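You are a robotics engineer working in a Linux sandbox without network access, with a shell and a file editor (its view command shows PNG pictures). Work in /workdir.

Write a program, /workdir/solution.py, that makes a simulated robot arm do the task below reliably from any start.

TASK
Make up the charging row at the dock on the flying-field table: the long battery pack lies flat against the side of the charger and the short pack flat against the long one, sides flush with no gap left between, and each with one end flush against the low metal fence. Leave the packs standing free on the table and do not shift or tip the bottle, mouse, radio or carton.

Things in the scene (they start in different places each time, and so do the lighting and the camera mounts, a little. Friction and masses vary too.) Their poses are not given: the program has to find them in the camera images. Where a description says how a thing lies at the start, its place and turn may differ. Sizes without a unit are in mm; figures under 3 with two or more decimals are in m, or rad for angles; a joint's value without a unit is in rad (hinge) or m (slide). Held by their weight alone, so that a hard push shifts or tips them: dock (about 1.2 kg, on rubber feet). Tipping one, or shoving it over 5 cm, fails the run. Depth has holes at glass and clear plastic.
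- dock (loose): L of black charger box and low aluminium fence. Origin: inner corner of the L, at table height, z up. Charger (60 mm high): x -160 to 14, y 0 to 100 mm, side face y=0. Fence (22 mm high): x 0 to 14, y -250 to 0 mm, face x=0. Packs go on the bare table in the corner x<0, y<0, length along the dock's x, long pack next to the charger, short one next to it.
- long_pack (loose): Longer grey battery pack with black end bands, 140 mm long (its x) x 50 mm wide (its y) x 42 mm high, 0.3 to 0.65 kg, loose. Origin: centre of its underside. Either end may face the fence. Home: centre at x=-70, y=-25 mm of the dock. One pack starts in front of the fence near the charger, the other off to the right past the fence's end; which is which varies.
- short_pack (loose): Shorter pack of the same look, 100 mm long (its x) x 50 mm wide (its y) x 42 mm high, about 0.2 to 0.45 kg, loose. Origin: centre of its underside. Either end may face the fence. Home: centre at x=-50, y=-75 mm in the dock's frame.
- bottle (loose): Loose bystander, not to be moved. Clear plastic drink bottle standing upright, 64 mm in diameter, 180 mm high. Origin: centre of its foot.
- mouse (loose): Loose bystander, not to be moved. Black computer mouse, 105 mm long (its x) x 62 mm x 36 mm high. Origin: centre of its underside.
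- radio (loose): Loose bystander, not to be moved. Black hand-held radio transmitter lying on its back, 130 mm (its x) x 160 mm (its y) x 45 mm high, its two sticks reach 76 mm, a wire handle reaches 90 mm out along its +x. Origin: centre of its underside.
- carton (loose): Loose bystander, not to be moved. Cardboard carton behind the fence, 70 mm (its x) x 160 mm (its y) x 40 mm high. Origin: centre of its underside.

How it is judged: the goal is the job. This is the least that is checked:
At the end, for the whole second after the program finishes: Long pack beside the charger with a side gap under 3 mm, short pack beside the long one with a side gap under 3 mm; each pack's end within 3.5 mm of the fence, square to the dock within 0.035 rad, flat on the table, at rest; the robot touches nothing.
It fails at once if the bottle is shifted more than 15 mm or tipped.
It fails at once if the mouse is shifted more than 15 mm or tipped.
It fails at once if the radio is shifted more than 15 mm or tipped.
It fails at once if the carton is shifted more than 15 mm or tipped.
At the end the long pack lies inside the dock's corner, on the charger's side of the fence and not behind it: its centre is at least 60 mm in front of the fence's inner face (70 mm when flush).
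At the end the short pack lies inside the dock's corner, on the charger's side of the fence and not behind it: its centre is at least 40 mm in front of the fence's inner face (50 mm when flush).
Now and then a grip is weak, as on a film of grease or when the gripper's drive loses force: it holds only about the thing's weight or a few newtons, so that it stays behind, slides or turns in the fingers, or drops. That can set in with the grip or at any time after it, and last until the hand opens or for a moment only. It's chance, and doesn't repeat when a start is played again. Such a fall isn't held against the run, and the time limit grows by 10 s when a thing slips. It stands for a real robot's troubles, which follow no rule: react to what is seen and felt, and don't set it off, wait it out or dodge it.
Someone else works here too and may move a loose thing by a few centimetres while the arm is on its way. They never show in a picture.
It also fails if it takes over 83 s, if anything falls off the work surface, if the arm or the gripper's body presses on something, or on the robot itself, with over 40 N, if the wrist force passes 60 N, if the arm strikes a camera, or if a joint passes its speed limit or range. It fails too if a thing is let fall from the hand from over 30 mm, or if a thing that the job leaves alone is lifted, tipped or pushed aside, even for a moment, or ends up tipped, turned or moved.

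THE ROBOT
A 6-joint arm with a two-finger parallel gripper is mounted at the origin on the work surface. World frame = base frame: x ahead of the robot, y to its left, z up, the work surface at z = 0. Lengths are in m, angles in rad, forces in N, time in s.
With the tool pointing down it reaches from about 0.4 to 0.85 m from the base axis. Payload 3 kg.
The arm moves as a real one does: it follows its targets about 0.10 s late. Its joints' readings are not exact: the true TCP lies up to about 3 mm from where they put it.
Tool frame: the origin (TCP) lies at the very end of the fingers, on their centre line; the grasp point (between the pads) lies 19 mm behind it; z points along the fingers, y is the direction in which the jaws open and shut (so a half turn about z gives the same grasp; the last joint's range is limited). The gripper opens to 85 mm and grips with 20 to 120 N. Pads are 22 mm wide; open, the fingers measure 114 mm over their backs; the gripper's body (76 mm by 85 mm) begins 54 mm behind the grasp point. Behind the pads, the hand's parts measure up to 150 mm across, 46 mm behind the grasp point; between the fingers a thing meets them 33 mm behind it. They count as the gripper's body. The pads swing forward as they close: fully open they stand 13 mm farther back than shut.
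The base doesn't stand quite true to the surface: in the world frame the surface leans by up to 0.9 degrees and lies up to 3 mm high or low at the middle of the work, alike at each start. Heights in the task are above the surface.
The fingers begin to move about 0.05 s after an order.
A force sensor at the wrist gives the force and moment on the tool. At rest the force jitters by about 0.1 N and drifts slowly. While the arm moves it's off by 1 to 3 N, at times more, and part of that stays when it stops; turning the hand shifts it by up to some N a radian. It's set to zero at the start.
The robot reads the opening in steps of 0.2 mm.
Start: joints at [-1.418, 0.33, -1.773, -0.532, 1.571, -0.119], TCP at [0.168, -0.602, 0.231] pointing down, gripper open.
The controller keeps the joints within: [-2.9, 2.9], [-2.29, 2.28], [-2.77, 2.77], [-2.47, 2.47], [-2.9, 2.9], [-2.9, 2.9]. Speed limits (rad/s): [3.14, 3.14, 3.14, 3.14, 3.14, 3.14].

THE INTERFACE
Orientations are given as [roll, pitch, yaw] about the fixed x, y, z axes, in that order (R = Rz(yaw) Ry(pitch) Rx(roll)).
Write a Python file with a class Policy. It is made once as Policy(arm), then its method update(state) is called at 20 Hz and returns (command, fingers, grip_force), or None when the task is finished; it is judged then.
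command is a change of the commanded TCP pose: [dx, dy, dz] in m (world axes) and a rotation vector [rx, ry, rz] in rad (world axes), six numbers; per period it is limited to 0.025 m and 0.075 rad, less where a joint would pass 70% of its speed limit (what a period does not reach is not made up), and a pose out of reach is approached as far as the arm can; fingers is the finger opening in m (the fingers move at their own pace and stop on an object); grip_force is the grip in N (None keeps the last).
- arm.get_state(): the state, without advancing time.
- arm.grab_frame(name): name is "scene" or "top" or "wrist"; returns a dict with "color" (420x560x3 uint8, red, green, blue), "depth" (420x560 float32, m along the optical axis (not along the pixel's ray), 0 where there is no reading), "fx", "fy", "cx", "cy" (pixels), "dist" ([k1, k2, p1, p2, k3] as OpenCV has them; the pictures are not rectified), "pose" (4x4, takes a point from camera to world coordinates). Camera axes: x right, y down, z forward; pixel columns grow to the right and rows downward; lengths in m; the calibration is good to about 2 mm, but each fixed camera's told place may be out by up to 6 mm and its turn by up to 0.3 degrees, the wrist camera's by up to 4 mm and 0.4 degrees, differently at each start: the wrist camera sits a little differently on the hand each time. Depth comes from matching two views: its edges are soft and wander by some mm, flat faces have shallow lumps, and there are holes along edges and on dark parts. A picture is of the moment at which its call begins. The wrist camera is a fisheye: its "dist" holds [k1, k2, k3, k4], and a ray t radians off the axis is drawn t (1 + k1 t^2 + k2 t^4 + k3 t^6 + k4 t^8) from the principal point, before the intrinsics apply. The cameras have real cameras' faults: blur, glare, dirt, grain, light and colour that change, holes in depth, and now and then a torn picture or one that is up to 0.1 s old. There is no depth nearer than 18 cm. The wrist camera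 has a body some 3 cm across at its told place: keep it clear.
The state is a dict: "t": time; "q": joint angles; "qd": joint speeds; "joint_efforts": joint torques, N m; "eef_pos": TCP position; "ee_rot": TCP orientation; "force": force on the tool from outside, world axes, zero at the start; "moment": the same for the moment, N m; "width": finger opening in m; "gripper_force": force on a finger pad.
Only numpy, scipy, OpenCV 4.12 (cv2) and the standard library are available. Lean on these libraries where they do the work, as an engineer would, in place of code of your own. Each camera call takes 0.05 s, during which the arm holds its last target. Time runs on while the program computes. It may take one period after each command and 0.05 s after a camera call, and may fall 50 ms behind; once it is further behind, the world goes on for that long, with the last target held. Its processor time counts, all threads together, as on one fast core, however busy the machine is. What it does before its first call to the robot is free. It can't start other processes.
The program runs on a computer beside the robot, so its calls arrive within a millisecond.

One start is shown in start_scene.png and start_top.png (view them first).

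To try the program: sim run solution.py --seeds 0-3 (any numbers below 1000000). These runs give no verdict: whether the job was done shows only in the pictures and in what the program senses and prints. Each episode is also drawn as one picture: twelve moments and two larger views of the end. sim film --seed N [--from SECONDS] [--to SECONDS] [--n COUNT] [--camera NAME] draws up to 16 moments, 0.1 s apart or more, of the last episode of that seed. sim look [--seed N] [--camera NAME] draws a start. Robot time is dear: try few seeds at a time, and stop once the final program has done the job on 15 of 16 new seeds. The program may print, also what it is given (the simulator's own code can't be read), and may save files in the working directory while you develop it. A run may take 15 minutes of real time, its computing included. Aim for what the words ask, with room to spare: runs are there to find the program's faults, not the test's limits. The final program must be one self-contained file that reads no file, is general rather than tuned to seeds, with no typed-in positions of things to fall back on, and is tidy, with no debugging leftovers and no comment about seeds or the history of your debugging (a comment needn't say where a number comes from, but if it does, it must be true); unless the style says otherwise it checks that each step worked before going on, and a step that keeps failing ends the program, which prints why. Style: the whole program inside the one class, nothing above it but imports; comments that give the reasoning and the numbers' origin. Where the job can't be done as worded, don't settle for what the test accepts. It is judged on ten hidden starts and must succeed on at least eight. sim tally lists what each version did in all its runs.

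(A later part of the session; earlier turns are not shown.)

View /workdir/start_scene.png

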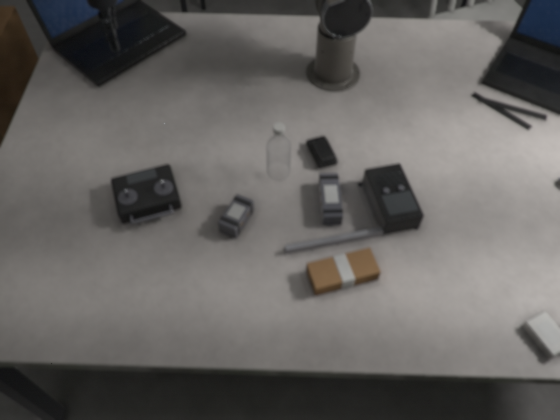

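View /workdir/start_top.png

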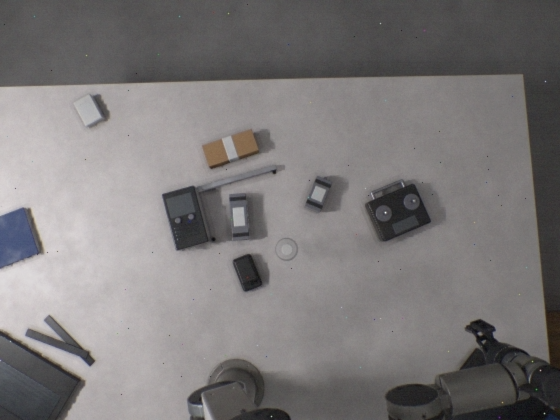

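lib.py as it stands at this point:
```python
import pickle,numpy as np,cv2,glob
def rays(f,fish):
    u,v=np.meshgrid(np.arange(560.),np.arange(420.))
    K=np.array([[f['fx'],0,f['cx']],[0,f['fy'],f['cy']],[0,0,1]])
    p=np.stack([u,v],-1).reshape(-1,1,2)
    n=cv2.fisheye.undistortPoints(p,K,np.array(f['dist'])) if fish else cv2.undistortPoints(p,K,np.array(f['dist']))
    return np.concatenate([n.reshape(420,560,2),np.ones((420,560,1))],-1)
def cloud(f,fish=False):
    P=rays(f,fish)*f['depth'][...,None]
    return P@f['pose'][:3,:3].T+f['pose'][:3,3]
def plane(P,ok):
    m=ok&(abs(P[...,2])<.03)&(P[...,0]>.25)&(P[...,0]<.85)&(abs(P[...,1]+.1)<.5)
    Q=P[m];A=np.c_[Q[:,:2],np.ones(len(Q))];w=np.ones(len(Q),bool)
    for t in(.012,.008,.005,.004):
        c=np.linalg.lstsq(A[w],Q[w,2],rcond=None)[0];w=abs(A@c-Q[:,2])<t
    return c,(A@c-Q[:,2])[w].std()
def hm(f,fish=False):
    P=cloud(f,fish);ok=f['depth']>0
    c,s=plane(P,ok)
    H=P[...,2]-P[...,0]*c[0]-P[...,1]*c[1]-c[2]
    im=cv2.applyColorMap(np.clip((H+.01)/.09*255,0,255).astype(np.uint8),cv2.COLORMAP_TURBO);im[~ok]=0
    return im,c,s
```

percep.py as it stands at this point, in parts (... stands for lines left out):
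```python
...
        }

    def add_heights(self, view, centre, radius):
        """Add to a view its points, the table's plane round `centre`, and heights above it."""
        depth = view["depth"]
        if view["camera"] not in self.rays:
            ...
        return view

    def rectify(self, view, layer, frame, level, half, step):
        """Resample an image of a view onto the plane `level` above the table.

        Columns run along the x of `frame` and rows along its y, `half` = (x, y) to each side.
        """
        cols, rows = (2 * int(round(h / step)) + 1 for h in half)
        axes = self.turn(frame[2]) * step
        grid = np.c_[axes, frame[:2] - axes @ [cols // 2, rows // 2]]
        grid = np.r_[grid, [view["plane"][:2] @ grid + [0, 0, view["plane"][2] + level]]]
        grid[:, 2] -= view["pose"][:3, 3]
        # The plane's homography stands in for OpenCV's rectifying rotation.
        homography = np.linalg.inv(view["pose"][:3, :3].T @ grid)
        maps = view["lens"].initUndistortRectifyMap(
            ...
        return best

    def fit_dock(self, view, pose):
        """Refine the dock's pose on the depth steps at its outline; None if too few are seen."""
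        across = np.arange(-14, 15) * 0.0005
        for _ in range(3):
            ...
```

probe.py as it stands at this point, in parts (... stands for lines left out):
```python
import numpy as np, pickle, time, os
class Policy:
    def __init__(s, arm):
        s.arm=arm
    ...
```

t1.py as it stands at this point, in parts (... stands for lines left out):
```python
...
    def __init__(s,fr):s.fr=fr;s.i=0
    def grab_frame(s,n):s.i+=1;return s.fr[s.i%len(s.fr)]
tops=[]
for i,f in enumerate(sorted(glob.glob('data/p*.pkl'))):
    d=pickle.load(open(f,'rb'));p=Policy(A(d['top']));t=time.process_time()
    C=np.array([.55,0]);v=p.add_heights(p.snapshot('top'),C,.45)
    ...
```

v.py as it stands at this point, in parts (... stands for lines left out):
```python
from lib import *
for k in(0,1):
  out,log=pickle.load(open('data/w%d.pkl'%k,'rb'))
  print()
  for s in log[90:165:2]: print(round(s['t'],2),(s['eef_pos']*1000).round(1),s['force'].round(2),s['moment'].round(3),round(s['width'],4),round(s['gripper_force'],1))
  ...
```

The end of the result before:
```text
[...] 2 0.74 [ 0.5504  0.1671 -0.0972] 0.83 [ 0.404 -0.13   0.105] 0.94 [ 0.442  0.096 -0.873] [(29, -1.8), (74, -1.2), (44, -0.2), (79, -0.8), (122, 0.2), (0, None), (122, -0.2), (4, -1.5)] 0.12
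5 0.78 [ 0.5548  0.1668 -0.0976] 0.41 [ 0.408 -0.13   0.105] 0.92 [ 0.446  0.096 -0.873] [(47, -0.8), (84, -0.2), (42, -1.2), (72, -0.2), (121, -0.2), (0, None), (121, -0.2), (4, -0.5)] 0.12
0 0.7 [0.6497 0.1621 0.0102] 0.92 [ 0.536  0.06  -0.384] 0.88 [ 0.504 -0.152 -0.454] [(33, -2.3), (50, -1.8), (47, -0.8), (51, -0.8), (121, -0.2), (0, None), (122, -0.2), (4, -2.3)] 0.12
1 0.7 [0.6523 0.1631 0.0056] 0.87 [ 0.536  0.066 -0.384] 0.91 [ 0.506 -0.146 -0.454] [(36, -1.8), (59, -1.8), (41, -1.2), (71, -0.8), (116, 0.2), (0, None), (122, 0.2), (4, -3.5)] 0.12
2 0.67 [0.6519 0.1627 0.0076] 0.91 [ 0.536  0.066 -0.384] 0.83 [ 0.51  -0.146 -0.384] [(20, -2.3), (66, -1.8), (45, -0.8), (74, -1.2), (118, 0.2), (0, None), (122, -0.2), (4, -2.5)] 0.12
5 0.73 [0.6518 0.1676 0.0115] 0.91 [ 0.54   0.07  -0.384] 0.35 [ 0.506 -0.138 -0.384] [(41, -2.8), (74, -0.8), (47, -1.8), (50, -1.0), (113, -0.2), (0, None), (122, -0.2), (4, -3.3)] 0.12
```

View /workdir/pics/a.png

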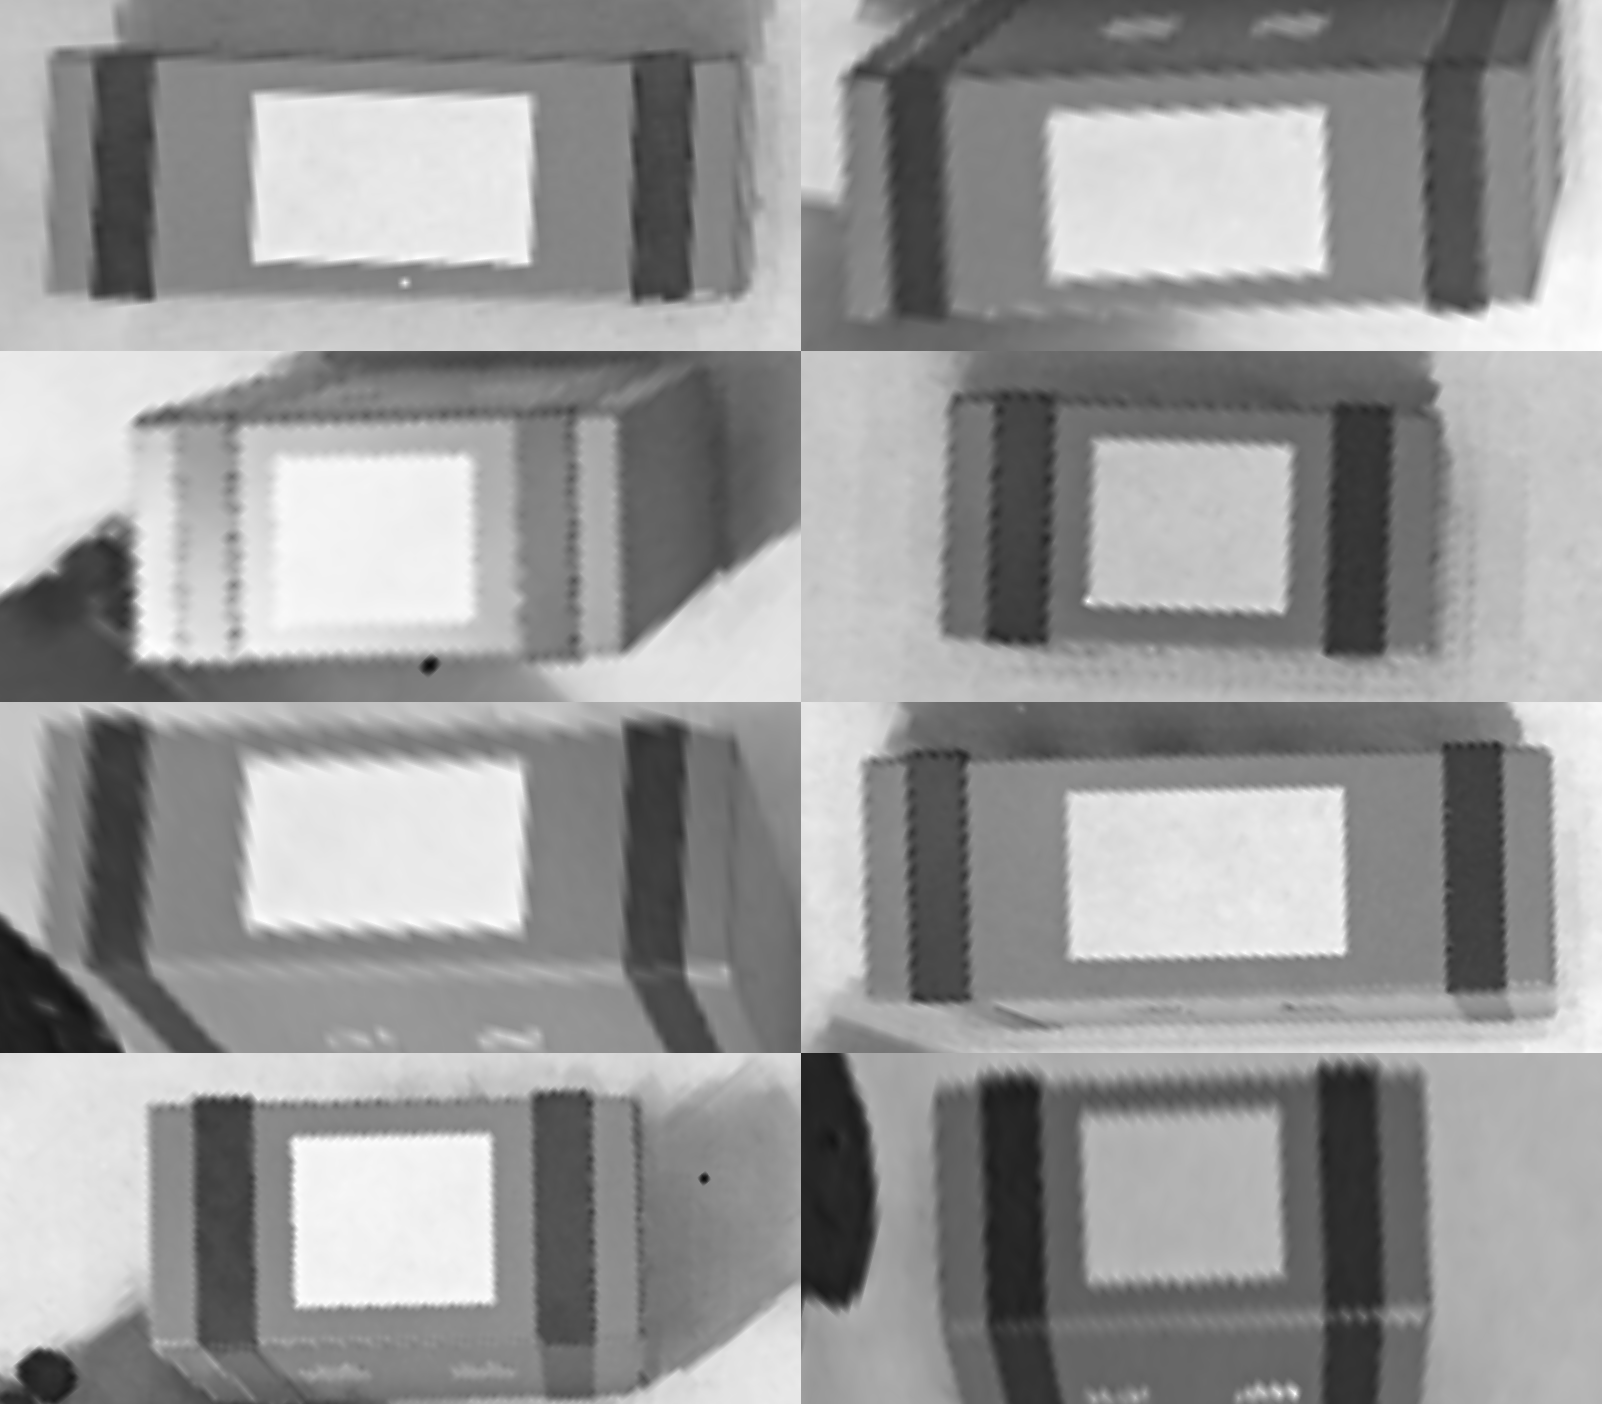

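```bash
cd /workdir; cat > solution.py <<'E'
import itertools

import cv2
import numpy as np
from scipy.optimize import least_squares


class Policy:
    """Make up the charging row: long pack against the charger, short pack against the long one.

    The packs can only be gripped across their width, so a finger is in the way of a flush
    placement. Each pack is therefore carried to a finger's room from its home, felt against
    the fence, set down, and pushed home with the shut fingers. Before every step the wrist
    camera measures dock and packs afresh and the step is chosen from what it shows, so a slip
    or a thing moved by someone else just leads to another step.

    Planar poses are (x, y, yaw), hand poses (x, y, z, yaw) with the tool pointing down.
    Methods that move the arm are generators which yield one command per period.
    """

    PERIOD = 0.05
    DEADLINE = 77.0     # no step is begun that would end after this; 83 s are allowed

    # Sizes from the task. Boxes are (x0, x1, y0, y1, height) in the dock's frame.
    LENGTH = {"long": 0.140, "short": 0.100}
    HOME_Y = {"long": -0.025, "short": -0.075}
    WIDTH, HEIGHT = 0.050, 0.042
    CHARGER = (-0.160, 0.014, 0.0, 0.100, 0.060)
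    FENCE = (0.0, 0.014, -0.250, 0.0, 0.022)
    BOTTLE_RADIUS, BOTTLE_HEIGHT = 0.032, 0.180
    OPEN = 0.085
    FINGER = 0.0145     # thickness: 114 mm over the backs, less the opening, halved
    PAD = 0.011         # half a pad's width

    # Where a pack is set down, in the dock's y. Beside the tall charger the finger's knuckle
    # needs room too (38 mm); beside the long pack only the finger does (28 mm). A short pack
    # that is in the long one's way waits beyond the room the pushing fingers need.
    STAGE_Y = {"long": -0.063, "short": -0.103}
    PARK_Y = -0.165

    # Heights of the TCP above the table.
    PUSH_Z = 0.014
    HOVER_Z = 0.072     # over the packs and the charger
    LOOK_Z = 0.135      # keeps the charger's top beyond the wrist camera's blind 18 cm
    HIGH_Z = 0.215      # over the bottle

    GRIP, PUSH_GRIP = 80.0, 40.0
    # The dock weighs 12 N, so what touches it has to stop at a few N. In slow moves the
    # force reading scatters by about 0.3 N.
    TOUCH = 2.0
    CREEP = 0.010       # m/s: 1 mm of overshoot with the arm's 0.1 s lag
    # A gap is closed again if it looks wider than half of the 3 mm allowed.
    GAP_GOOD, GAP_ALLOWED, YAW_GOOD = 0.0015, 0.003, 0.02

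    def __init__(self, arm):
        self.arm = arm
        self.state = None
        self.target = None          # the commanded hand pose
        self.opening, self.grip = self.OPEN, self.GRIP
        self.rays = {}
        self.plane = None           # the table: z = plane . (x, y, 1)
        self.dock = self.bottle = None
        self.packs = {}
        self.fresh = set()          # the packs measured in the latest look
        self.clutter = {}           # per camera, points (x, y, height) on the other things
        self.drag = {}              # each pack's sliding friction, once felt
        self.job = self.run()

    def update(self, state):
        self.state = state
        command = next(self.job, None)
        return None if command is None else (command, self.opening, self.grip)

    # ------------------------------------------------------------------- the job

    def run(self):
        self.target = self.hand()
        try:
            self.survey()
            yield from self.approach()
            yield from self.make_row()
        except RuntimeError as trouble:
            print(f"stopped at {self.state['t']:.1f} s: {trouble}")
            yield from self.rise()

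    def make_row(self):
        """Look, do the step that the scene calls for, and look again until the row is made."""
        tries = {}
        spot = self.corner()
        while True:
            yield from self.look(spot)
            step, name = self.next_step(tries)
            if step is None:
                break
            if name not in self.fresh or np.linalg.norm(self.packs[name][:2] - spot[:2]) > 0.12:
                step = "find"
            tries[step, name] = tries.get((step, name), 0) + 1
            if tries[step, name] > 5:
                raise RuntimeError(f"the step '{step}' keeps failing for the {name} pack")
            if self.state["t"] + (9 if step in ("stage", "park") else 4) > self.DEADLINE:
                raise RuntimeError(f"no time left for the step '{step}' for the {name} pack")
            print(f"{self.state['t']:5.1f} s: {step} {name}")
            if step == "find":
                if np.linalg.norm(self.packs[name][:2] - spot[:2]) < 0.05:
                    yield from self.survey_again()
                spot = self.packs[name]
                continue
            if step in ("stage", "park"):
                yield from self.carry(name, self.PARK_Y if step == "park" else self.STAGE_Y[name])
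            else:
                yield from self.push(name, step)
            near = np.linalg.norm(self.packs[name][:2] - self.corner()[:2]) < 0.12
            spot = self.corner() if near else self.packs[name]
        for name in self.LENGTH:
            side, end, yaw = self.gaps(name)
            print(f"{name} pack: side gap {side * 1e3:.1f} mm, end gap {end * 1e3:.1f} mm, {yaw:.3f} rad")
        print(f"row made at {self.state['t']:.1f} s")

    def next_step(self, tries):
        """The first thing still wrong, as (step, pack); (None, None) when the row is made."""
        for name in self.LENGTH:
            side, end, yaw = self.gaps(name)
            if not self.pushable(name):
                if name == "long" and self.short_in_way():
                    return "park", "short"
                return "stage", name
            if name not in self.fresh:
                return "find", name
            # What two more pushes have not closed is the camera's error, if it is within limits.
            side_limit, end_limit = (self.GAP_GOOD if tries.get((step, name), 0) < 3 else self.GAP_ALLOWED
                                     for step in ("side push", "end push"))
            if side > side_limit or abs(yaw) > self.YAW_GOOD:
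                if name == "long" and self.short_in_way() and not self.pushable("short"):
                    return "park", "short"
                return "side push", name
            if end > end_limit:
                return "end push", name
        return None, None

    def gaps(self, name):
        """A pack's side gap and end gap, each at its wider end, and its yaw in the dock."""
        x, y, yaw = self.to_local(self.dock, self.packs[name])
        half, wall = self.LENGTH[name] / 2, np.zeros(2)
        ends = np.array([-half, half])
        if name == "short":
            long_x, long_y, long_yaw = self.to_local(self.dock, self.packs["long"])
            wall = long_y - self.WIDTH / 2 + (x + ends - long_x) * np.sin(long_yaw)
        side = np.max(wall - (y + self.WIDTH / 2 + ends * np.sin(yaw)))
        return side, -(x + half) + self.WIDTH / 2 * abs(np.sin(yaw)), yaw

    def pushable(self, name):
        """Whether a pack lies so that pushing will bring it home."""
        x, y, yaw = self.to_local(self.dock, self.packs[name])
        end = -x - self.LENGTH[name] / 2
        if not -0.005 < end < 0.06 or y > self.HOME_Y[name] + 0.008:
            return False
        if y > self.STAGE_Y[name] + 0.012:      # too near its neighbour to be gripped
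            return abs(yaw) < 0.35
        farthest = self.STAGE_Y[name] if name == "long" else self.PARK_Y
        return y > farthest - 0.015 and end < 0.012 and abs(yaw) < 0.1

    def short_in_way(self):
        """Whether the short pack takes up room needed to set down or push the long one."""
        outer = self.STAGE_Y["long"] - self.WIDTH / 2
        if self.pushable("long"):
            outer = self.to_local(self.dock, self.packs["long"])[1] - self.WIDTH / 2
        room = (-0.160, 0.0, outer - 2 * self.FINGER - 0.012, 0.0)
        points = self.box_points(self.packs["short"], self.pack_box("short"))
        return self.box_distance(self.dock, room, points[:, :2]).min() == 0

    def corner(self):
        """Where the hand hovers to see the dock's corner clear of its own fingers."""
        return self.to_world(self.dock, np.array([-0.100, -0.080, 0]))

    # ------------------------------------------------------------------ carrying

    def carry(self, name, dock_y):
        """Take a pack to `dock_y`, touch its end to the fence and leave it there."""
        grasp, opening = self.plan_grasp(name)
        if not (yield from self.come_down(name, grasp, opening)):
            return
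        self.opening, self.grip = 0.0, self.GRIP
        yield from self.wait_for_fingers()
        if self.holding():
            yield from self.move_held(name, dock_y)
        else:
            print(f"no hold on the {name} pack")
        # 5 mm of air at each pad.
        self.opening = max(self.state["width"], self.WIDTH) + 0.010
        yield from self.wait_for_fingers()
        yield from self.rise()

    def move_held(self, name, dock_y):
        """Lift, carry and set down the gripped pack; on any trouble set it down where it is."""
        hand = self.hand()
        grip_z = hand[2] - self.table(hand)
        in_hand, seen = self.see_held(name, self.to_local(hand[[0, 1, 3]], self.packs[name]), grip_z)
        goal = self.to_world(self.dock, np.array([-self.LENGTH[name] / 2 - 0.012 - in_hand[0],
                                                  dock_y - in_hand[1], 0]))
        path = self.plan_carry(name, in_hand, grip_z, goal)

        def secure():
            pose, share = self.see_held(name, in_hand, grip_z)
            return self.holding() and share > 0.6 * seen and np.linalg.norm((pose - in_hand)[:2]) < 0.003

        empty = yield from self.rest(3)
        arrived = yield from self.move(path[:1], 0.12, guard=15)
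        weight = (empty - (yield from self.rest(4)))[2]
        arrived = arrived and secure()
        if arrived:
            arrived = yield from self.move(path[1:], 0.20, guard=8, held=True)
        if arrived and self.holding():
            # 8 mm up, the pack's end still meets 14 mm of the fence's face.
            arrived = yield from self.move([self.above(goal, grip_z + 0.008)], 0.12, guard=6)
            free = yield from self.rest(4)
            arrived = arrived and secure()
        if arrived and self.holding():
            towards = np.r_[self.turn(self.dock[2])[:, 0], 0]
            if (yield from self.feel(towards, 0.022, free, self.TOUCH)):
                yield from self.move([self.target - np.r_[towards, 0] * 0.0005], 0.02)
            else:
                print("the fence was not where it was seen")
        else:
            print(f"the {name} pack slipped or met something")
        hand = self.hand()
        self.packs[name] = self.to_world(hand[[0, 1, 3]], in_hand)
        if self.holding():
            yield from self.set_down(grip_z, weight)

    def set_down(self, grip_z, weight):
        """Lower the pack until the table takes most of its weight."""
        free = yield from self.rest(2)
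        drop = self.target[2] - self.table(self.target) - grip_z
        down, borne = np.array([0, 0, -1.0]), max(self.TOUCH, 0.7 * weight)
        if drop > 0.012 and (yield from self.feel(down, drop - 0.008, free, borne, 0.03)):
            return
        if not (yield from self.feel(down, min(drop, 0.012) + 0.006, free, borne, 0.015)):
            print("the table was not felt under the pack")

    def holding(self):
        return abs(self.state["width"] - self.WIDTH) < 0.005

    def plan_grasp(self, name):
        """The grasp and opening that leave most room, near the pack's middle if it can be."""
        pack, obstacles = self.packs[name], self.obstacles(name)
        yaw = self.dock[2] + self.to_local(self.dock, pack)[2]
        options = []
        for shift, opening, z in itertools.product((0, -0.01, 0.01, -0.02, 0.02, -0.03, 0.03),
                                                   (0.078, 0.070, 0.064), (0.014, 0.021)):
            grasp = self.above(self.to_world(np.r_[pack[:2], yaw], np.array([shift, 0, 0])), z)
            room = self.clearance([grasp], obstacles, opening)[0]
            air = (opening - self.WIDTH) / 2
            merit = min(room, air, 0.012) + 0.1 * min(room, 0.02) - 0.1 * abs(shift) - 0.2 * z
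            options.append((merit, room, grasp, opening))
        _, room, grasp, opening = max(options, key=lambda option: option[0])
        if room <= 0:
            raise RuntimeError(f"no room for the fingers round the {name} pack")
        return grasp, opening

    def plan_carry(self, name, in_hand, grip_z, goal):
        """The lowest free way to `goal`, since a pack that drops from low down stays upright."""
        start, obstacles = self.target[[0, 1, 3]], self.obstacles(name)
        x0, x1, y0, y1, _ = self.pack_box(name)
        load = (x0 + in_hand[0], x1 + in_hand[0], y0, y1, -grip_z)
        ways = [[start, goal]]
        for aside, part, turned in itertools.product((0, 0.015, -0.015, 0.03, -0.03, 0.05),
                                                     (0.35, 0.1, 0.65), (1, 0.5, 0)):
            via = start + (goal - start) * [part, part, turned]
            ways.append([start, via + np.r_[self.turn(self.dock[2])[:, 0] * aside, 0], goal])
        best = (0, None)
        # 13 mm over the table, the fence, a pack and the charger in turn.
        for lift in 0.013 + np.array([0, self.FENCE[4], self.HEIGHT, self.CHARGER[4]]):
            for way in ways:
                path = [self.above(pose, grip_z + lift) for pose in way]
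                room = self.clearance(self.sample(path, 0.012), obstacles, self.WIDTH, load)
                if room.min() > max(0.002, min(0.008, room[0] - 0.002, room[-1] - 0.002)):
                    return path
                if room.min() > best[0]:
                    best = (room.min(), path)
        if best[1] is None:
            self.opening = self.WIDTH + 0.010
            raise RuntimeError(f"no free way for the {name} pack")
        return best[1]

    # ------------------------------------------------------------------- pushing

    def push(self, name, step):
        """Push a pack sideways or endways with the shut fingers until it is felt to stop."""
        x, y, yaw = self.to_local(self.dock, self.packs[name])
        touched, drag = name, self.drag.get(name, 3.0)
        if step == "side push":
            gap = self.HOME_Y[name] - y
            if name == "long" and self.short_in_way():      # push both, by the short one
                touched, drag = "short", drag + self.drag.get("short", 2.0)
                x, y, yaw = self.to_local(self.dock, self.packs["short"])
                gap = self.HOME_Y["short"] - y
            axis, nose = 1, self.FINGER + self.WIDTH / 2 / np.cos(yaw)
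            across = (0, 0.01, -0.01)
        else:
            gap = -x - self.LENGTH[name] / 2
            axis, nose = 0, self.PAD + self.LENGTH[name] / 2
            across = (0, -0.006, -0.012, -0.016)
        # The fingers come down this far short of the pack: camera and arm may be 7 mm out.
        lead = 0.009 + self.PAD * abs(np.tan(yaw))
        direction = np.r_[self.turn(self.dock[2])[:, axis], 0]
        obstacles, options = self.obstacles(name, touched), []
        for shift, z in itertools.product(across, (self.PUSH_Z, self.PUSH_Z + 0.008)):
            local = np.array([x, y, 0])
            local[axis] -= nose + lead
            local[1 - axis] += shift
            start = self.above(self.to_world(self.dock, local), z)
            stroke = self.sample([start, start + np.r_[direction, 0] * (lead + gap)], 0.012)
            room = self.clearance(stroke, obstacles, 0.0).min()
            options.append((min(room, 0.006) - 0.05 * (abs(shift) + z), room, start))
        _, room, start = max(options, key=lambda option: option[0])
        if room <= 0:
            raise RuntimeError(f"no room for the {step} of the {name} pack")
        self.grip = self.PUSH_GRIP
        if not (yield from self.come_down(touched, start, 0.0)):
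            return
        free = yield from self.rest(4)
        left, stopped = lead + gap, False
        if gap > 0.020:
            # Most of the way briskly, learning the pack's friction for the careful last part.
            felt = []
            stopped = yield from self.feel(direction, left - 0.009, free, 9.0, 0.04, felt)
            drag, left = max(np.median(felt[-5:]), 0.5), 0.009
            if touched == name and not stopped:
                self.drag[name] = drag
        if not stopped:
            stopped = yield from self.feel(direction, left + 0.008, free, drag + self.TOUCH + 0.5)
        if not stopped:
            print(f"the {name} pack was not felt to stop")
        yield from self.move([self.target - np.r_[direction, 0] * 0.005], 0.06)
        self.packs[touched] = self.packs[touched] + direction * gap
        yield from self.rise()

    # -------------------------------------------------------------------- motion

    def hand(self):
        return np.r_[self.state["eef_pos"], self.state["ee_rot"][2]]

    def table(self, pose):
        return self.plane @ [pose[0], pose[1], 1]

    def above(self, pose, height):
        """The hand pose at a planar pose, `height` above the table."""
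        return np.array([pose[0], pose[1], self.table(pose) + height, pose[2]])

    def command(self, pose):
        dx, dy, dz, dyaw = pose - self.target
        self.target = np.array(pose)
        return np.array([dx, dy, dz, 0, 0, dyaw])

    def rest(self, periods):
        """Hold still; returns the force at the end."""
        forces = []
        for _ in range(periods):
            yield np.zeros(6)
            forces.append(self.state["force"])
        return np.mean(forces[-2:], axis=0)

    def wait_for_fingers(self):
        yield from self.rest(3)
        for _ in range(20):
            width = self.state["width"]
            yield from self.rest(1)
            if abs(self.state["width"] - width) < 0.0005:
                return

    @staticmethod
    def sample(path, spacing, lever=0.1):
        """Evenly spaced hand poses along a polyline; a radian of yaw counts as `lever` metres."""
        path = np.array(path)
        legs = np.diff(path, axis=0)
        run = np.r_[0, np.cumsum(np.maximum(np.linalg.norm(legs[:, :3], axis=1), abs(legs[:, 3]) * lever))]
        marks = np.linspace(0, run[-1], int(run[-1] / spacing) + 2)
        return np.column_stack([np.interp(marks, run, column) for column in path.T])

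    def move(self, path, speed, guard=None, held=False):
        """Follow waypoints smoothly. False if the force changes by `guard` or a held pack is lost."""
        # Turning at most 1.2 rad/s stays within the 0.075 rad a period allows.
        poses = self.sample([self.target, *path], speed * self.PERIOD, speed / 1.2)
        # A running mean turns the start, corners and stop into ramps of about 1 m/s^2.
        window = 2 + int(speed / self.PERIOD)
        steps = np.column_stack([np.convolve(column, np.ones(window) / window)
                                 for column in np.diff(poses, axis=0).T])
        free, first_yaw = self.state["force"], self.target[3]
        for step in steps:
            yield self.command(self.target + step)
            # Turning the hand shifts the reading by some N a radian.
            change = np.linalg.norm(self.state["force"] - free) - 3 * abs(self.target[3] - first_yaw)
            if (guard and change > guard) or (held and not self.holding()):
                yield from self.halt(0.003)
                return False
        return True

    def halt(self, back):
        """Take the target, which runs ahead of the arm, back to `back` behind the arm."""
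        ahead = self.target - self.hand()
        goal = self.hand() - ahead * back / max(np.linalg.norm(ahead[:3]), 0.001)
        for pose in self.sample([self.target, goal], 0.02, 0.3)[1:]:
            yield self.command(pose)

    def feel(self, direction, reach, free, limit, speed=CREEP, felt=None):
        """Advance until the force against the motion exceeds `limit`; False if it never does."""
        count = int(np.ceil(reach / (speed * self.PERIOD)))
        for _ in range(count):
            yield self.command(self.target + np.r_[direction, 0] * reach / count)
            against = (free - self.state["force"]) @ direction
            if felt is not None:
                felt.append(against)
            if against > limit:
                ahead = (self.target - self.hand())[:3] @ direction
                yield self.command(self.target - np.r_[direction, 0] * max(ahead, 0))
                return True
        return False

    def approach(self):
        """Swing from the start to over the dock's corner, well clear of the arm's own base."""
        goal = self.above(self.corner(), self.HIGH_Z)
        via = (self.target + goal) / 2
        via[:2] *= max(1, 0.5 / np.linalg.norm(via[:2]))
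        yield from self.move([via, goal], 0.42, guard=15)

    def travel(self, goal, opening):
        """Take the empty hand to `goal`: straight, or else level, or else over everything."""
        obstacles, start = self.obstacles(), self.target
        widest = max(opening, self.state["width"])
        self.opening = opening
        for level in (None, max(start[2], goal[2]), self.table(goal) + self.HIGH_Z):
            path = [goal] if level is None else [np.r_[start[:2], level, start[3]],
                                                 np.r_[goal[:2], level, goal[3]], goal]
            room = self.clearance(self.sample([start, *path], 0.012), obstacles, widest)
            if room.min() > 0.8 * min(0.02, room[0], room[-1]):
                break
        if not (yield from self.move(path, 0.30, guard=15)):
            raise RuntimeError("the hand met something on its way")

    def come_down(self, name, pose, opening):
        """Bring the fingers down at a pack, unless a last glance shows it has been moved."""
        yield from self.travel(self.above(pose[[0, 1, 3]], self.HOVER_Z), opening)
        yield from self.wait_for_fingers()
        view = self.snapshot("wrist", count=1)
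        seen, share = self.fit_pack(view, name, self.packs[name])
        if share < 0.35:    # perhaps only a torn frame
            seen, share = self.fit_pack(self.snapshot("wrist"), name, self.packs[name])
        if share < 0.35 or np.linalg.norm((seen - self.packs[name])[:2]) > 0.005:
            print(f"the {name} pack is no longer where it was seen")
            return False
        # Slowly enough past the pack's top to stop on it, should a fingertip land there.
        down, free = np.array([0, 0, -1.0]), self.state["force"]
        yield from self.move([self.above(pose[[0, 1, 3]], self.HEIGHT + 0.002)], 0.14)
        if (yield from self.feel(down, 0.016, free, 5.0, 0.04)) or not (yield from self.move([pose], 0.08, guard=6)):
            print(f"the fingers met something at the {name} pack")
            yield from self.rise()
            return False
        return True

    def rise(self):
        """Straight up until the fingers are clear of the packs and the charger."""
        if self.plane is not None:
            top = self.above(self.target[[0, 1, 3]], self.HOVER_Z)
            if top[2] > self.target[2]:
                yield from self.move([top], 0.20)

    # ----------------------------------------------------------------- clearance

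    def obstacles(self, *without):
        """Points (x, y, height, extra berth) on everything but the packs named."""
        boxes = [(self.dock, self.CHARGER), (self.dock, self.FENCE)]
        boxes += [(pose, self.pack_box(name)) for name, pose in self.packs.items() if name not in without]
        groups = [(self.box_points(*box), 0) for box in boxes]
        groups += [(points, 0.003) for points in self.clutter.values()]
        # The fixed camera that finds the bottle may be some 10 mm out.
        groups.append((np.array([[*self.bottle, self.BOTTLE_HEIGHT]]), self.BOTTLE_RADIUS + 0.012))
        return np.vstack([np.c_[points, np.full(len(points), berth)] for points, berth in groups])

    def clearance(self, poses, obstacles, opening, load=None):
        """For each hand pose, the level distance to the nearest obstacle that reaches up to it."""
        finger, knuckle, links = opening / 2 + self.FINGER, opening / 2 + 0.033, 0.064 + 0.13 * opening
        # Boxes (x0, x1, y0, y1, underside over the TCP): the task's sizes, 150 mm over the
        # links when open, with the knuckles estimated and the camera at its told place.
        parts = [(-self.PAD, self.PAD, -finger, finger, 0.0),
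                 (-0.020, 0.020, -knuckle, knuckle, 0.044),
                 (-0.020, 0.020, -links, links, 0.058),
                 (-0.043, 0.043, -0.045, 0.045, 0.073),
                 (0.0, 0.102, -0.020, 0.030, 0.120)] + ([load] if load else [])
        poses = np.array(poses)
        reach = np.linalg.norm(obstacles[:, None, :2] - poses[::3, :2], axis=2).min(1) - obstacles[:, 3]
        near = obstacles[reach < 0.14]
        dx, dy = near[:, 0] - poses[:, :1], near[:, 1] - poses[:, 1:2]
        cos, sin = np.cos(poses[:, 3:]), np.sin(poses[:, 3:])
        x, y = cos * dx + sin * dy, cos * dy - sin * dx
        rise = near[:, 2] - (poses[:, 2] - poses[:, :2] @ self.plane[:2] - self.plane[2])[:, None]
        room = np.full(len(poses), 0.05)
        for x0, x1, y0, y1, underside in parts:
            gap = np.hypot(x - np.clip(x, x0, x1), y - np.clip(y, y0, y1)) - near[:, 3]
            room = np.minimum(room, gap.min(1, initial=0.05, where=rise > underside - 0.004))
        return room

    # ------------------------------------------------------------------ geometry

    @staticmethod
    def turn(yaw):
        return np.array([[np.cos(yaw), -np.sin(yaw)], [np.sin(yaw), np.cos(yaw)]])

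    def to_world(self, frame, local):
        """A planar pose given in `frame`, in the world."""
        return np.r_[frame[:2] + self.turn(frame[2]) @ local[:2], frame[2] + local[2]]

    def to_local(self, frame, pose):
        """A planar pose in `frame`; its yaw within a quarter turn, as a pack's ends are alike."""
        yaw = (pose[2] - frame[2] + np.pi / 2) % np.pi - np.pi / 2
        return np.r_[(pose[:2] - frame[:2]) @ self.turn(frame[2]), yaw]

    def pack_box(self, name):
        half = self.LENGTH[name] / 2
        return (-half, half, -self.WIDTH / 2, self.WIDTH / 2, self.HEIGHT)

    def box_distance(self, frame, box, xy):
        """Distance of world points from a box's footprint given in `frame`."""
        x, y = np.moveaxis((xy - frame[:2]) @ self.turn(frame[2]), -1, 0)
        return np.hypot(x - np.clip(x, box[0], box[1]), y - np.clip(y, box[2], box[3]))

    def box_points(self, frame, box):
        """World points (x, y, height) covering a box's top, edges included."""
        xs, ys = (np.linspace(low, high, int((high - low) / 0.01) + 2) for low, high in (box[:2], box[2:4]))
        xy = np.dstack(np.meshgrid(xs, ys)).reshape(-1, 2) @ self.turn(frame[2]).T + frame[:2]
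        return np.c_[xy, np.full(len(xy), box[4])]

    # -------------------------------------------------------------------- seeing

    def survey(self):
        """Find everything roughly, anywhere within the arm's reach, with the top camera."""
        centre = np.array([0.6, 0.0])       # the middle of the arm's reach, straight ahead
        view = self.add_heights(self.snapshot("top"), centre, 0.4)
        score, dock = self.search(view, [self.CHARGER, self.FENCE], centre, 0.4,
                                  np.radians(np.arange(-88, 89, 4)), 0.005)
        self.dock = self.fit_dock(view, dock) if score > 0.45 else None
        if self.dock is None:
            raise RuntimeError("the dock is not to be seen")
        for name in self.LENGTH:
            score, self.packs[name] = self.search_pack(view, name, self.corner(), 0.45, 0.004)
            if score < 0.5:
                raise RuntimeError(f"the {name} pack is not to be seen lying flat")
        self.find_bottle(view, self.corner(), 0.35)
        if self.bottle is None:
            raise RuntimeError("the bottle is not to be seen")
        self.note_clutter(view, self.corner(), 0.55)
        self.plane = view["plane"]

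    def survey_again(self):
        """Move the arm out of the top camera's way, past the charger, and survey."""
        aside = self.to_world(self.dock, np.array([-0.100, 0.200, 0]))
        yield from self.travel(self.above(aside, self.HIGH_Z), self.OPEN)
        yield from self.rest(4)
        self.survey()

    def look(self, spot):
        """Measure the dock and the packs with the wrist camera from over `spot`."""
        # With the hand always square to the dock, the camera's mounting error shifts all alike.
        spot = np.r_[spot[:2], self.dock[2]]
        pose = self.above(spot, self.LOOK_Z)
        if self.clearance([pose], self.obstacles(), self.OPEN)[0] < 0.015:
            pose = self.above(spot, self.HIGH_Z)
        yield from self.travel(pose, self.OPEN)
        yield from self.wait_for_fingers()
        view = self.add_heights(self.snapshot("wrist"), spot, 0.25)
        self.plane = view["plane"]
        score, dock = self.search(view, [self.CHARGER, self.FENCE], self.dock, 0.07,
                                  self.dock[2] + np.radians(np.arange(-21, 22, 3)), 0.004)
        dock = self.fit_dock(view, dock) if score > 0.4 else None
        if dock is not None:
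            self.dock = dock
        elif np.linalg.norm((spot - self.corner())[:2]) < 0.05:
            raise RuntimeError("the wrist camera does not show the dock")
        self.fresh = set()
        for name in self.LENGTH:
            score, pose = self.search_pack(view, name, self.packs[name], 0.09, 0.002)
            pose, share = self.fit_pack(view, name, pose)
            if score > 0.45 and share > 0.5:
                self.packs[name] = pose
                self.fresh.add(name)
        self.note_clutter(view, spot, 0.25)
        self.find_bottle(self.add_heights(self.snapshot("top", count=1), spot, 0.4), self.bottle, 0.08)
        yield from self.rest(1)

    def see_held(self, name, in_hand, grip_z):
        """The gripped pack's pose in the hand, and the share of its markings found there."""
        hand = self.hand()
        frame = hand[[0, 1, 3]]
        view = self.snapshot("wrist")
        view["plane"] = np.array([0, 0, hand[2] - grip_z])
        pose, share = self.fit_pack(view, name, self.to_world(frame, in_hand * [1, 1, 0]))
        return self.to_local(frame, pose), share

    def find_bottle(self, view, centre, radius):
        """The clear bottle gives no depth but its cap does: a small patch 18 cm up."""
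        level = (abs(view["height"] - self.BOTTLE_HEIGHT) < 0.012) & np.isfinite(view["points"][..., 0])
        count, labels, stats, _ = cv2.connectedComponentsWithStats(level.astype(np.uint8))
        for label in np.argsort(-stats[1:count, cv2.CC_STAT_AREA]) + 1:
            xy = view["points"][labels == label][:, :2]
            place = xy.mean(0)
            whole = len(xy) > 40 and 0.018 < np.ptp(xy, axis=0).min() and np.ptp(xy, axis=0).max() < 0.045
            off_hand = np.linalg.norm(place - self.target[:2]) > 0.10
            if whole and off_hand and np.linalg.norm(place - centre[:2]) < radius:
                self.bottle = place
                return

    def note_clutter(self, view, centre, radius):
        """Keep, on an 8 mm grid, what stands on the table apart from the dock and the packs."""
        height = cv2.medianBlur(np.nan_to_num(view["height"]), 3)
        keep = (height > 0.015) & (height < 0.09) & np.isfinite(view["points"][..., 0])
        points = np.c_[view["points"][keep][:, :2], height[keep]]
        points = points[np.linalg.norm(points[:, :2] - centre[:2], axis=1) < radius]
        # Soft depth edges smear a thing by up to about 15 mm, or 25 mm from afar.
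        smear = 0.015 if view["camera"] == "wrist" else 0.025
        known = [(self.dock, self.CHARGER), (self.dock, self.FENCE)]
        for frame, box in known + [(pose, self.pack_box(name)) for name, pose in self.packs.items()]:
            points = points[self.box_distance(frame, box, points[:, :2]) > smear]
        points = points[np.argsort(-points[:, 2])]
        _, first = np.unique(np.round(points[:, :2] / 0.008), axis=0, return_index=True)
        self.clutter[view["camera"]] = points[first]

    # ---------------------------------------------------------- image processing

    def snapshot(self, camera, count=3):
        """A view of the still scene, from one frame or three: their median drops a torn one."""
        frames = [self.arm.grab_frame(camera) for _ in range(count)]
        last = frames[-1]

        def median(images):
            a, b, c = images * (3 // count)
            return np.maximum(np.minimum(a, b), np.minimum(np.maximum(a, b), c))

        grey = median([cv2.cvtColor(frame["color"], cv2.COLOR_RGB2GRAY) for frame in frames])
        return {
            "camera": camera, "pose": last["pose"], "plane": self.plane,
            "lens": cv2.fisheye if camera == "wrist" else cv2, "dist": np.asarray(last["dist"], float),
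            "K": np.array([[last["fx"], 0, last["cx"]], [0, last["fy"], last["cy"]], [0, 0, 1]]),
            "grey": grey.astype(np.float32), "depth": median([frame["depth"] for frame in frames]),
        }

    def add_heights(self, view, centre, radius):
        """Add to a view its points, the table's plane round `centre`, and heights above it."""
        depth, camera = view["depth"], view["camera"]
        if camera not in self.rays:
            pixels = np.dstack(np.indices(depth.shape, np.float32)[::-1]).reshape(-1, 1, 2)
            flat = view["lens"].undistortPoints(pixels, view["K"], view["dist"])
            self.rays[camera] = np.dstack([flat.reshape(*depth.shape, 2), np.ones_like(depth)])
        points = cv2.transform(self.rays[camera] * depth[..., None], view["pose"][:3])
        points[depth <= 0] = np.nan
        some = points[::4, ::4].reshape(-1, 3).astype(float)
        some = some[(np.hypot(*(some[:, :2] - centre[:2]).T) < radius) & (abs(some[:, 2]) < 0.03)]
        if len(some) < 200:
            raise RuntimeError(f"the {camera} camera does not show the table")
        design = np.c_[some[:, :2], np.ones(len(some))]
        plane = np.array([0, 0, np.median(some[:, 2])])
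        for band in (0.012, 0.008, 0.005, 0.004):
            near = abs(design @ plane - some[:, 2]) < band
            plane = np.linalg.lstsq(design[near], some[near, 2], rcond=None)[0]
        height = cv2.transform(points, np.array([[-plane[0], -plane[1], 1, -plane[2]]]))
        # Pinholes take their neighbours' mean; larger holes stay unknown (NaN).
        known = np.isfinite(height)
        share = cv2.blur(known.astype(np.float32), (3, 3))
        mean = cv2.blur(np.nan_to_num(height), (3, 3)) / np.where(share > 0.5, share, np.nan)
        view.update(points=points, plane=plane, height=np.where(known, height, mean))
        return view

    def rectify(self, view, layer, frame, level, half, step):
        """Resample an image of a view onto the plane `level` above the table.

        Columns run along the x of `frame` and rows along its y, `half` = (x, y) to each side.
        """
        cols, rows = (2 * int(round(extent / step)) + 1 for extent in half)
        axes = self.turn(frame[2]) * step
        grid = np.c_[axes, frame[:2] - axes @ [cols // 2, rows // 2]]
        grid = np.r_[grid, [view["plane"][:2] @ grid + [0, 0, view["plane"][2] + level]]]
        grid[:, 2] -= view["pose"][:3, 3]
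        # The plane's homography stands in for OpenCV's rectifying rotation.
        homography = np.linalg.inv(view["pose"][:3, :3].T @ grid)
        maps = view["lens"].initUndistortRectifyMap(
            view["K"], view["dist"], homography, np.eye(3), (cols, rows), cv2.CV_32FC1)
        return cv2.remap(view[layer], *maps, cv2.INTER_LINEAR, borderValue=np.nan if layer == "height" else 0)

    def search(self, view, boxes, centre, reach, yaws, step, barred=()):
        """The best score, up to 1, and rough pose of a thing made of flat-topped boxes.

        Each top should be seen at its height, and a 10 mm ring round it at some other height.
        """
        ring = 0.010
        cells = int((max(np.hypot(max(-b[0], b[1]), max(-b[2], b[3])) for b in boxes) + ring) / step) + 1
        span = cells + int(reach / step)
        local, world = (np.dstack(np.mgrid[-n:n + 1, -n:n + 1][::-1]) * step for n in (cells, span))
        layers = []
        for box in boxes:
            height = self.rectify(view, "height", np.r_[centre[:2], 0], box[4], [span * step] * 2, step)
            top = np.where(np.isnan(height), 0, np.where(abs(height - box[4]) < 0.009, 1, -1))
            for area in barred:
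                top[self.box_distance(*area, world + centre[:2]) == 0] = -1
            gap = self.box_distance(np.zeros(3), box, local)
            inside, around = gap == 0, (gap > 0.002) & (gap <= ring)
            layers.append((np.float32(top), np.float32(inside / inside.sum() - around / around.sum())))
        best = (-np.inf, None)
        for yaw in yaws:
            spin = cv2.getRotationMatrix2D((cells, cells), -np.degrees(yaw), 1)
            score = sum(cv2.matchTemplate(top, cv2.warpAffine(shape, spin, shape.shape), cv2.TM_CCORR)
                        for top, shape in layers) / (2 * len(layers))
            _, peak, _, place = cv2.minMaxLoc(score)
            if peak > best[0]:
                best = (peak, np.r_[centre[:2] + (np.array(place) - (span - cells)) * step, yaw])
        return best

    def search_pack(self, view, name, centre, reach, step):
        """Search for a pack, but not in the carton's place behind the fence nor on the long one."""
        barred = [(self.dock, (0.014, 0.3, -0.27, 0.1))]
        if name == "short":
            barred.append((self.packs["long"], self.pack_box("long")))
        return self.search(view, [self.pack_box(name)], centre, reach,
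                           np.radians(np.arange(-90, 90, 4)), step, barred)

    def edges(self, frame, box):
        """A rectangle's sides: each one's pose in `frame` (its y points out), in the world, and its length."""
        x0, x1, y0, y1 = box[:4]
        corners = np.array([(x0, y0), (x0, y1), (x1, y1), (x1, y0), (x0, y0)])
        for a, b in zip(corners, corners[1:]):
            local = np.r_[(a + b) / 2, np.arctan2(*(b - a)[::-1])]
            yield local, self.to_world(frame, local), np.linalg.norm(b - a)

    def edge_rows(self, local, places):
        """How far points at `places` along an edge move outward per (dx, dy, dyaw) of the thing."""
        along, normal = self.turn(local[2]).T
        xy = local[:2] + np.outer(places, along)
        return np.c_[np.tile(normal, (len(xy), 1)), xy @ [normal[1], -normal[0]]]

    @staticmethod
    def solve(rows, offsets, scale):
        """Least squares that gives way to offsets much further out than `scale`."""
        return least_squares(lambda change: rows @ change - offsets, np.zeros(rows.shape[1]),
                             jac=lambda _: rows.copy(), loss="cauchy", f_scale=scale, x_scale="jac").x

    def fit_dock(self, view, pose):
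        """Refine the dock's pose on the depth steps at its outline; None if too few are seen."""
        step = 0.0005
        for _ in range(3):
            rows, offsets = [], []
            for box in (self.CHARGER, self.FENCE):
                top = box[4]
                for local, edge, length in self.edges(pose, box):
                    # Depth passes half height halfway up a wall that faces the camera, and
                    # at the top edge of one that is hidden.
                    facing = self.to_local(edge, view["pose"][:3, 3])[1] > 0
                    strip = self.rectify(view, "height", edge, top / 2 if facing else top,
                                         (length / 2 - 0.004, 0.007), step)[:, ::4]
                    high = strip > top / 2
                    good = np.isfinite(strip).all(0) & high[0] & ~high[-1] & (strip.max(0) < top + 0.008)
                    places = np.flatnonzero(good) * 4 * step + 0.004 - length / 2
                    # A fourth unknown: in depth the dark charger looks 1 to 2 mm small all round.
                    rows.append(np.c_[self.edge_rows(local, places), np.full(len(places), box is self.CHARGER)])
                    offsets.append((high[:, good].sum(0) - len(strip) / 2) * step)
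            rows = np.vstack(rows)
            if abs(rows[:, :2]).sum(0).min() < 15:
                return None
            pose = self.to_world(pose, self.solve(rows, np.concatenate(offsets), 0.001))
        return pose

    def fit_pack(self, view, name, pose):
        """Refine a pack's pose on its markings; also returns the share of them that fit.

        Measured in wrist pictures: a white label in the middle, 0.4 of the length by 34 mm,
        and a black band from 10 to 22 mm from each end.
        """
        half, step, piece = self.LENGTH[name] / 2, 0.00025, 24
        marks = [((-0.4 * half, 0.4 * half, -0.017, 0.017), -1)]
        marks += [((x - 0.006, x + 0.006, -0.024, 0.024), 1) for x in (0.016 - half, half - 0.016)]
        share = 0
        for _ in range(3):
            rows, offsets, total = [], [], 0
            for box, brighter_outside in marks:
                for local, edge, length in self.edges(pose, box):
                    count = int((length - 0.003) / (piece * step))
                    if count < 2:       # a band's short sides run over the pack's edge
                        continue
                    strip = self.rectify(view, "grey", edge, self.HEIGHT, (count * piece * step / 2, 0.005), step)
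                    profiles = strip[:, 1:].reshape(len(strip), count, piece).mean(2)
                    slope = cv2.GaussianBlur(np.gradient(profiles, axis=0), (1, 0), 0, sigmaY=2.5) * brighter_outside
                    peak = slope.argmax(0)
                    # An edge has to lie within the strip and change brightness by 4 % a mm.
                    good = (peak > 1) & (peak < len(strip) - 2) & (slope.max(0) > 0.01 * profiles.mean(0))
                    rows.append(self.edge_rows(local, (np.flatnonzero(good) - (count - 1) / 2) * piece * step))
                    offsets.append((peak[good] - len(strip) // 2) * step)
                    total += count
            rows, offsets = np.vstack(rows), np.concatenate(offsets)
            if len(rows) < 8 or abs(rows[:, :2]).sum(0).min() < 2:
                return pose, 0
            change = self.solve(rows, offsets, 0.0005)
            pose = self.to_world(pose, change)
            share = np.sum(abs(rows @ change - offsets) < 0.001) / total
        return pose, share
E
cat > mkdev.py <<'E'
import sys
src=open('solution.py').read().replace('class Policy:','class Base:')
src+='''

import pickle,os,time
class Policy(Base):
    def __init__(s,arm):
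        super().__init__(arm); s.log=[]; s.views=[]; s.n=len(os.listdir('logs'))
    def update(s,st):
        s.log.append((st,None if s.target is None else s.target.copy(),s.opening))
        r=super().update(st)
        if r is None:
            pickle.dump((s.log,s.views),open('logs/%03d.pkl'%s.n,'wb')); print('log',s.n)
        return r
    def snapshot(s,camera,count=3):
        v=super().snapshot(camera,count)
        if camera=='wrist': s.views.append((s.state['t'],dict(pose=v['pose'],K=v['K'],dist=v['dist'],grey=v['grey'].astype(np.uint8),depth=v['depth'].astype(np.float32),plane=s.plane,dock=s.dock,packs=dict(s.packs))))
        return v
    def look(s,spot):
        yield from super().look(spot)
        f=lambda a:' '.join('%.1f'%x for x in np.array(a)*1e3)
        print('   look %.1f dock'%s.state['t'],f(s.dock),'|',' | '.join(n+('*' if n in s.fresh else '?')+' '+f(s.to_local(s.dock,s.packs[n])) for n in s.packs),'| bottle',f(s.bottle))
    def fit_pack(s,v,n,p):
        r=super().fit_pack(v,n,p)
        if 'height' not in v: print('      fit',n,round(r[1],2),(s.to_local(p,r[0])*1e3).round(1))
        return r
    def feel(s,d,reach,free,limit,speed=Base.CREEP,felt=None):
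        felt=[] if felt is None else felt; p=s.hand()
        r=yield from super().feel(d,reach,free,limit,speed,felt)
        if limit!=5.0 or r: print('      feel',d.round(1),r,'%.1f of %.1f lim %.1f'%((s.hand()-p)[:3]@d*1e3,reach*1e3,limit),' '.join('%.1f'%x for x in felt[-12:]))
        return r
    def plan_carry(s,n,ih,gz,goal):
        t=time.process_time();p=super().plan_carry(n,ih,gz,goal)
        print('      carry lift %.0f vias %d'%((p[0][2]-s.target[2])*1e3,len(p)-2),'inhand',(ih*1e3).round(1),'width',s.state['width'],'cpu %.2f'%(time.process_time()-t));return p
    def set_down(s,gz,w):
        print('      weight %.1f gf %.0f'%(w,s.state['gripper_force'])); yield from super().set_down(gz,w)
'''
open('dev.py','w').write(src)
E
mkdir -p logs; cat > t2.py <<'E'
from lib import *
from solution import Policy
class A:
    def __init__(s,fr):s.fr=fr;s.i=0
    def grab_frame(s,n):s.i+=1;return s.fr[s.i%len(s.fr)]
for i,f in enumerate(sorted(glob.glob('data/p*.pkl'))):
    d=pickle.load(open(f,'rb'));p=Policy(A(d['top']));p.state=d['st'];p.target=p.hand();p.survey()
    print(i,p.next_step({}),len(p.clutter['top']),[(p.to_local(p.packs[n],p.plan_grasp(n)[0][[0,1,3]]).round(3),p.plan_grasp(n)[1]) for n in p.packs])
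    if i in(0,5):
      out,log=pickle.load(open('data/w%d.pkl'%(i>0),'rb'))
      for j in(0,1,2,5):
        p.arm=A(out[j][1:]);v=p.add_heights(p.snapshot('wrist'),out[j][0]['eef_pos'],.25);dk=p.fit_dock(v,p.search(v,[p.CHARGER,p.FENCE],p.dock,.07,p.dock[2]+np.radians(np.arange(-21,22,3)),.004)[1])
        print('  ',dk.round(4),end='')
        for n in p.packs:
            s,q=p.search_pack(v,n,p.packs[n],.09,.002);q,sh=p.fit_pack(v,n,q);print(round(s,2),round(sh,2),p.to_local(dk,q).round(4),end='')
        print()
E
python3 t2.py
```

```text
0 ('park', 'short') 820 [(array([0., 0., 0.]), 0.078), (array([0., 0., 0.]), 0.078)]
   [ 0.5475  0.1679 -0.0971]0.91 1.0 [-0.119  -0.3164  0.214 ]0.95 0.88 [-0.103  -0.0808 -0.7943]
   [ 0.5505  0.168  -0.0991]0.94 0.98 [-0.1185 -0.3167  0.2083]0.92 1.0 [-0.1032 -0.0813 -0.7908]
   [ 0.5505  0.167  -0.0978]0.84 0 [-0.1173 -0.3115  0.2026]0.94 1.0 [-0.103  -0.0815 -0.7912]
   [ 0.5548  0.1668 -0.0978]0.41 0.41 [-0.1206 -0.3077  0.1862]0.93 1.0 [-0.1028 -0.082  -0.7929]
1 ('park', 'short') 770 [(array([0., 0., 0.]), 0.078), (array([0., 0., 0.]), 0.078)]
2 ('park', 'short') 908 [(array([0., 0., 0.]), 0.078), (array([0., 0., 0.]), 0.078)]
3 ('park', 'short') 866 [(array([0., 0., 0.]), 0.078), (array([0., 0., 0.]), 0.078)]
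4 ('park', 'short') 907 [(array([0., 0., 0.]), 0.078), (array([0., 0., 0.]), 0.078)]
5 ('stage', 'long') 823 [(array([0., 0., 0.]), 0.078), (array([0., 0., 0.]), 0.078)]
   [0.65   0.1616 0.0083]0.93 0.94 [-0.1164 -0.0961 -0.4046]0.88 1.0 [-0.1507 -0.3115 -0.4235]
   [0.6524 0.1628 0.0048]0.88 1.0 [-0.1162 -0.0966 -0.4054]0.9 1.0 [-0.1499 -0.312  -0.4206]
   [0.6523 0.1623 0.0051]0.91 1.0 [-0.1161 -0.0968 -0.4055]0.83 0.84 [-0.1459 -0.3032 -0.4185]
   [0.652  0.1679 0.01  ]0.91 1.0 [-0.1161 -0.0969 -0.4084]0.35 0.6 [-0.1469 -0.3035 -0.4102]
6 ('stage', 'long') 792 [(array([0., 0., 0.]), 0.078), (array([ 0.,  0., -0.]), 0.078)]
7 ('park', 'short') 799 [(array([0., 0., 0.]), 0.078), (array([0., 0., 0.]), 0.078)]
```

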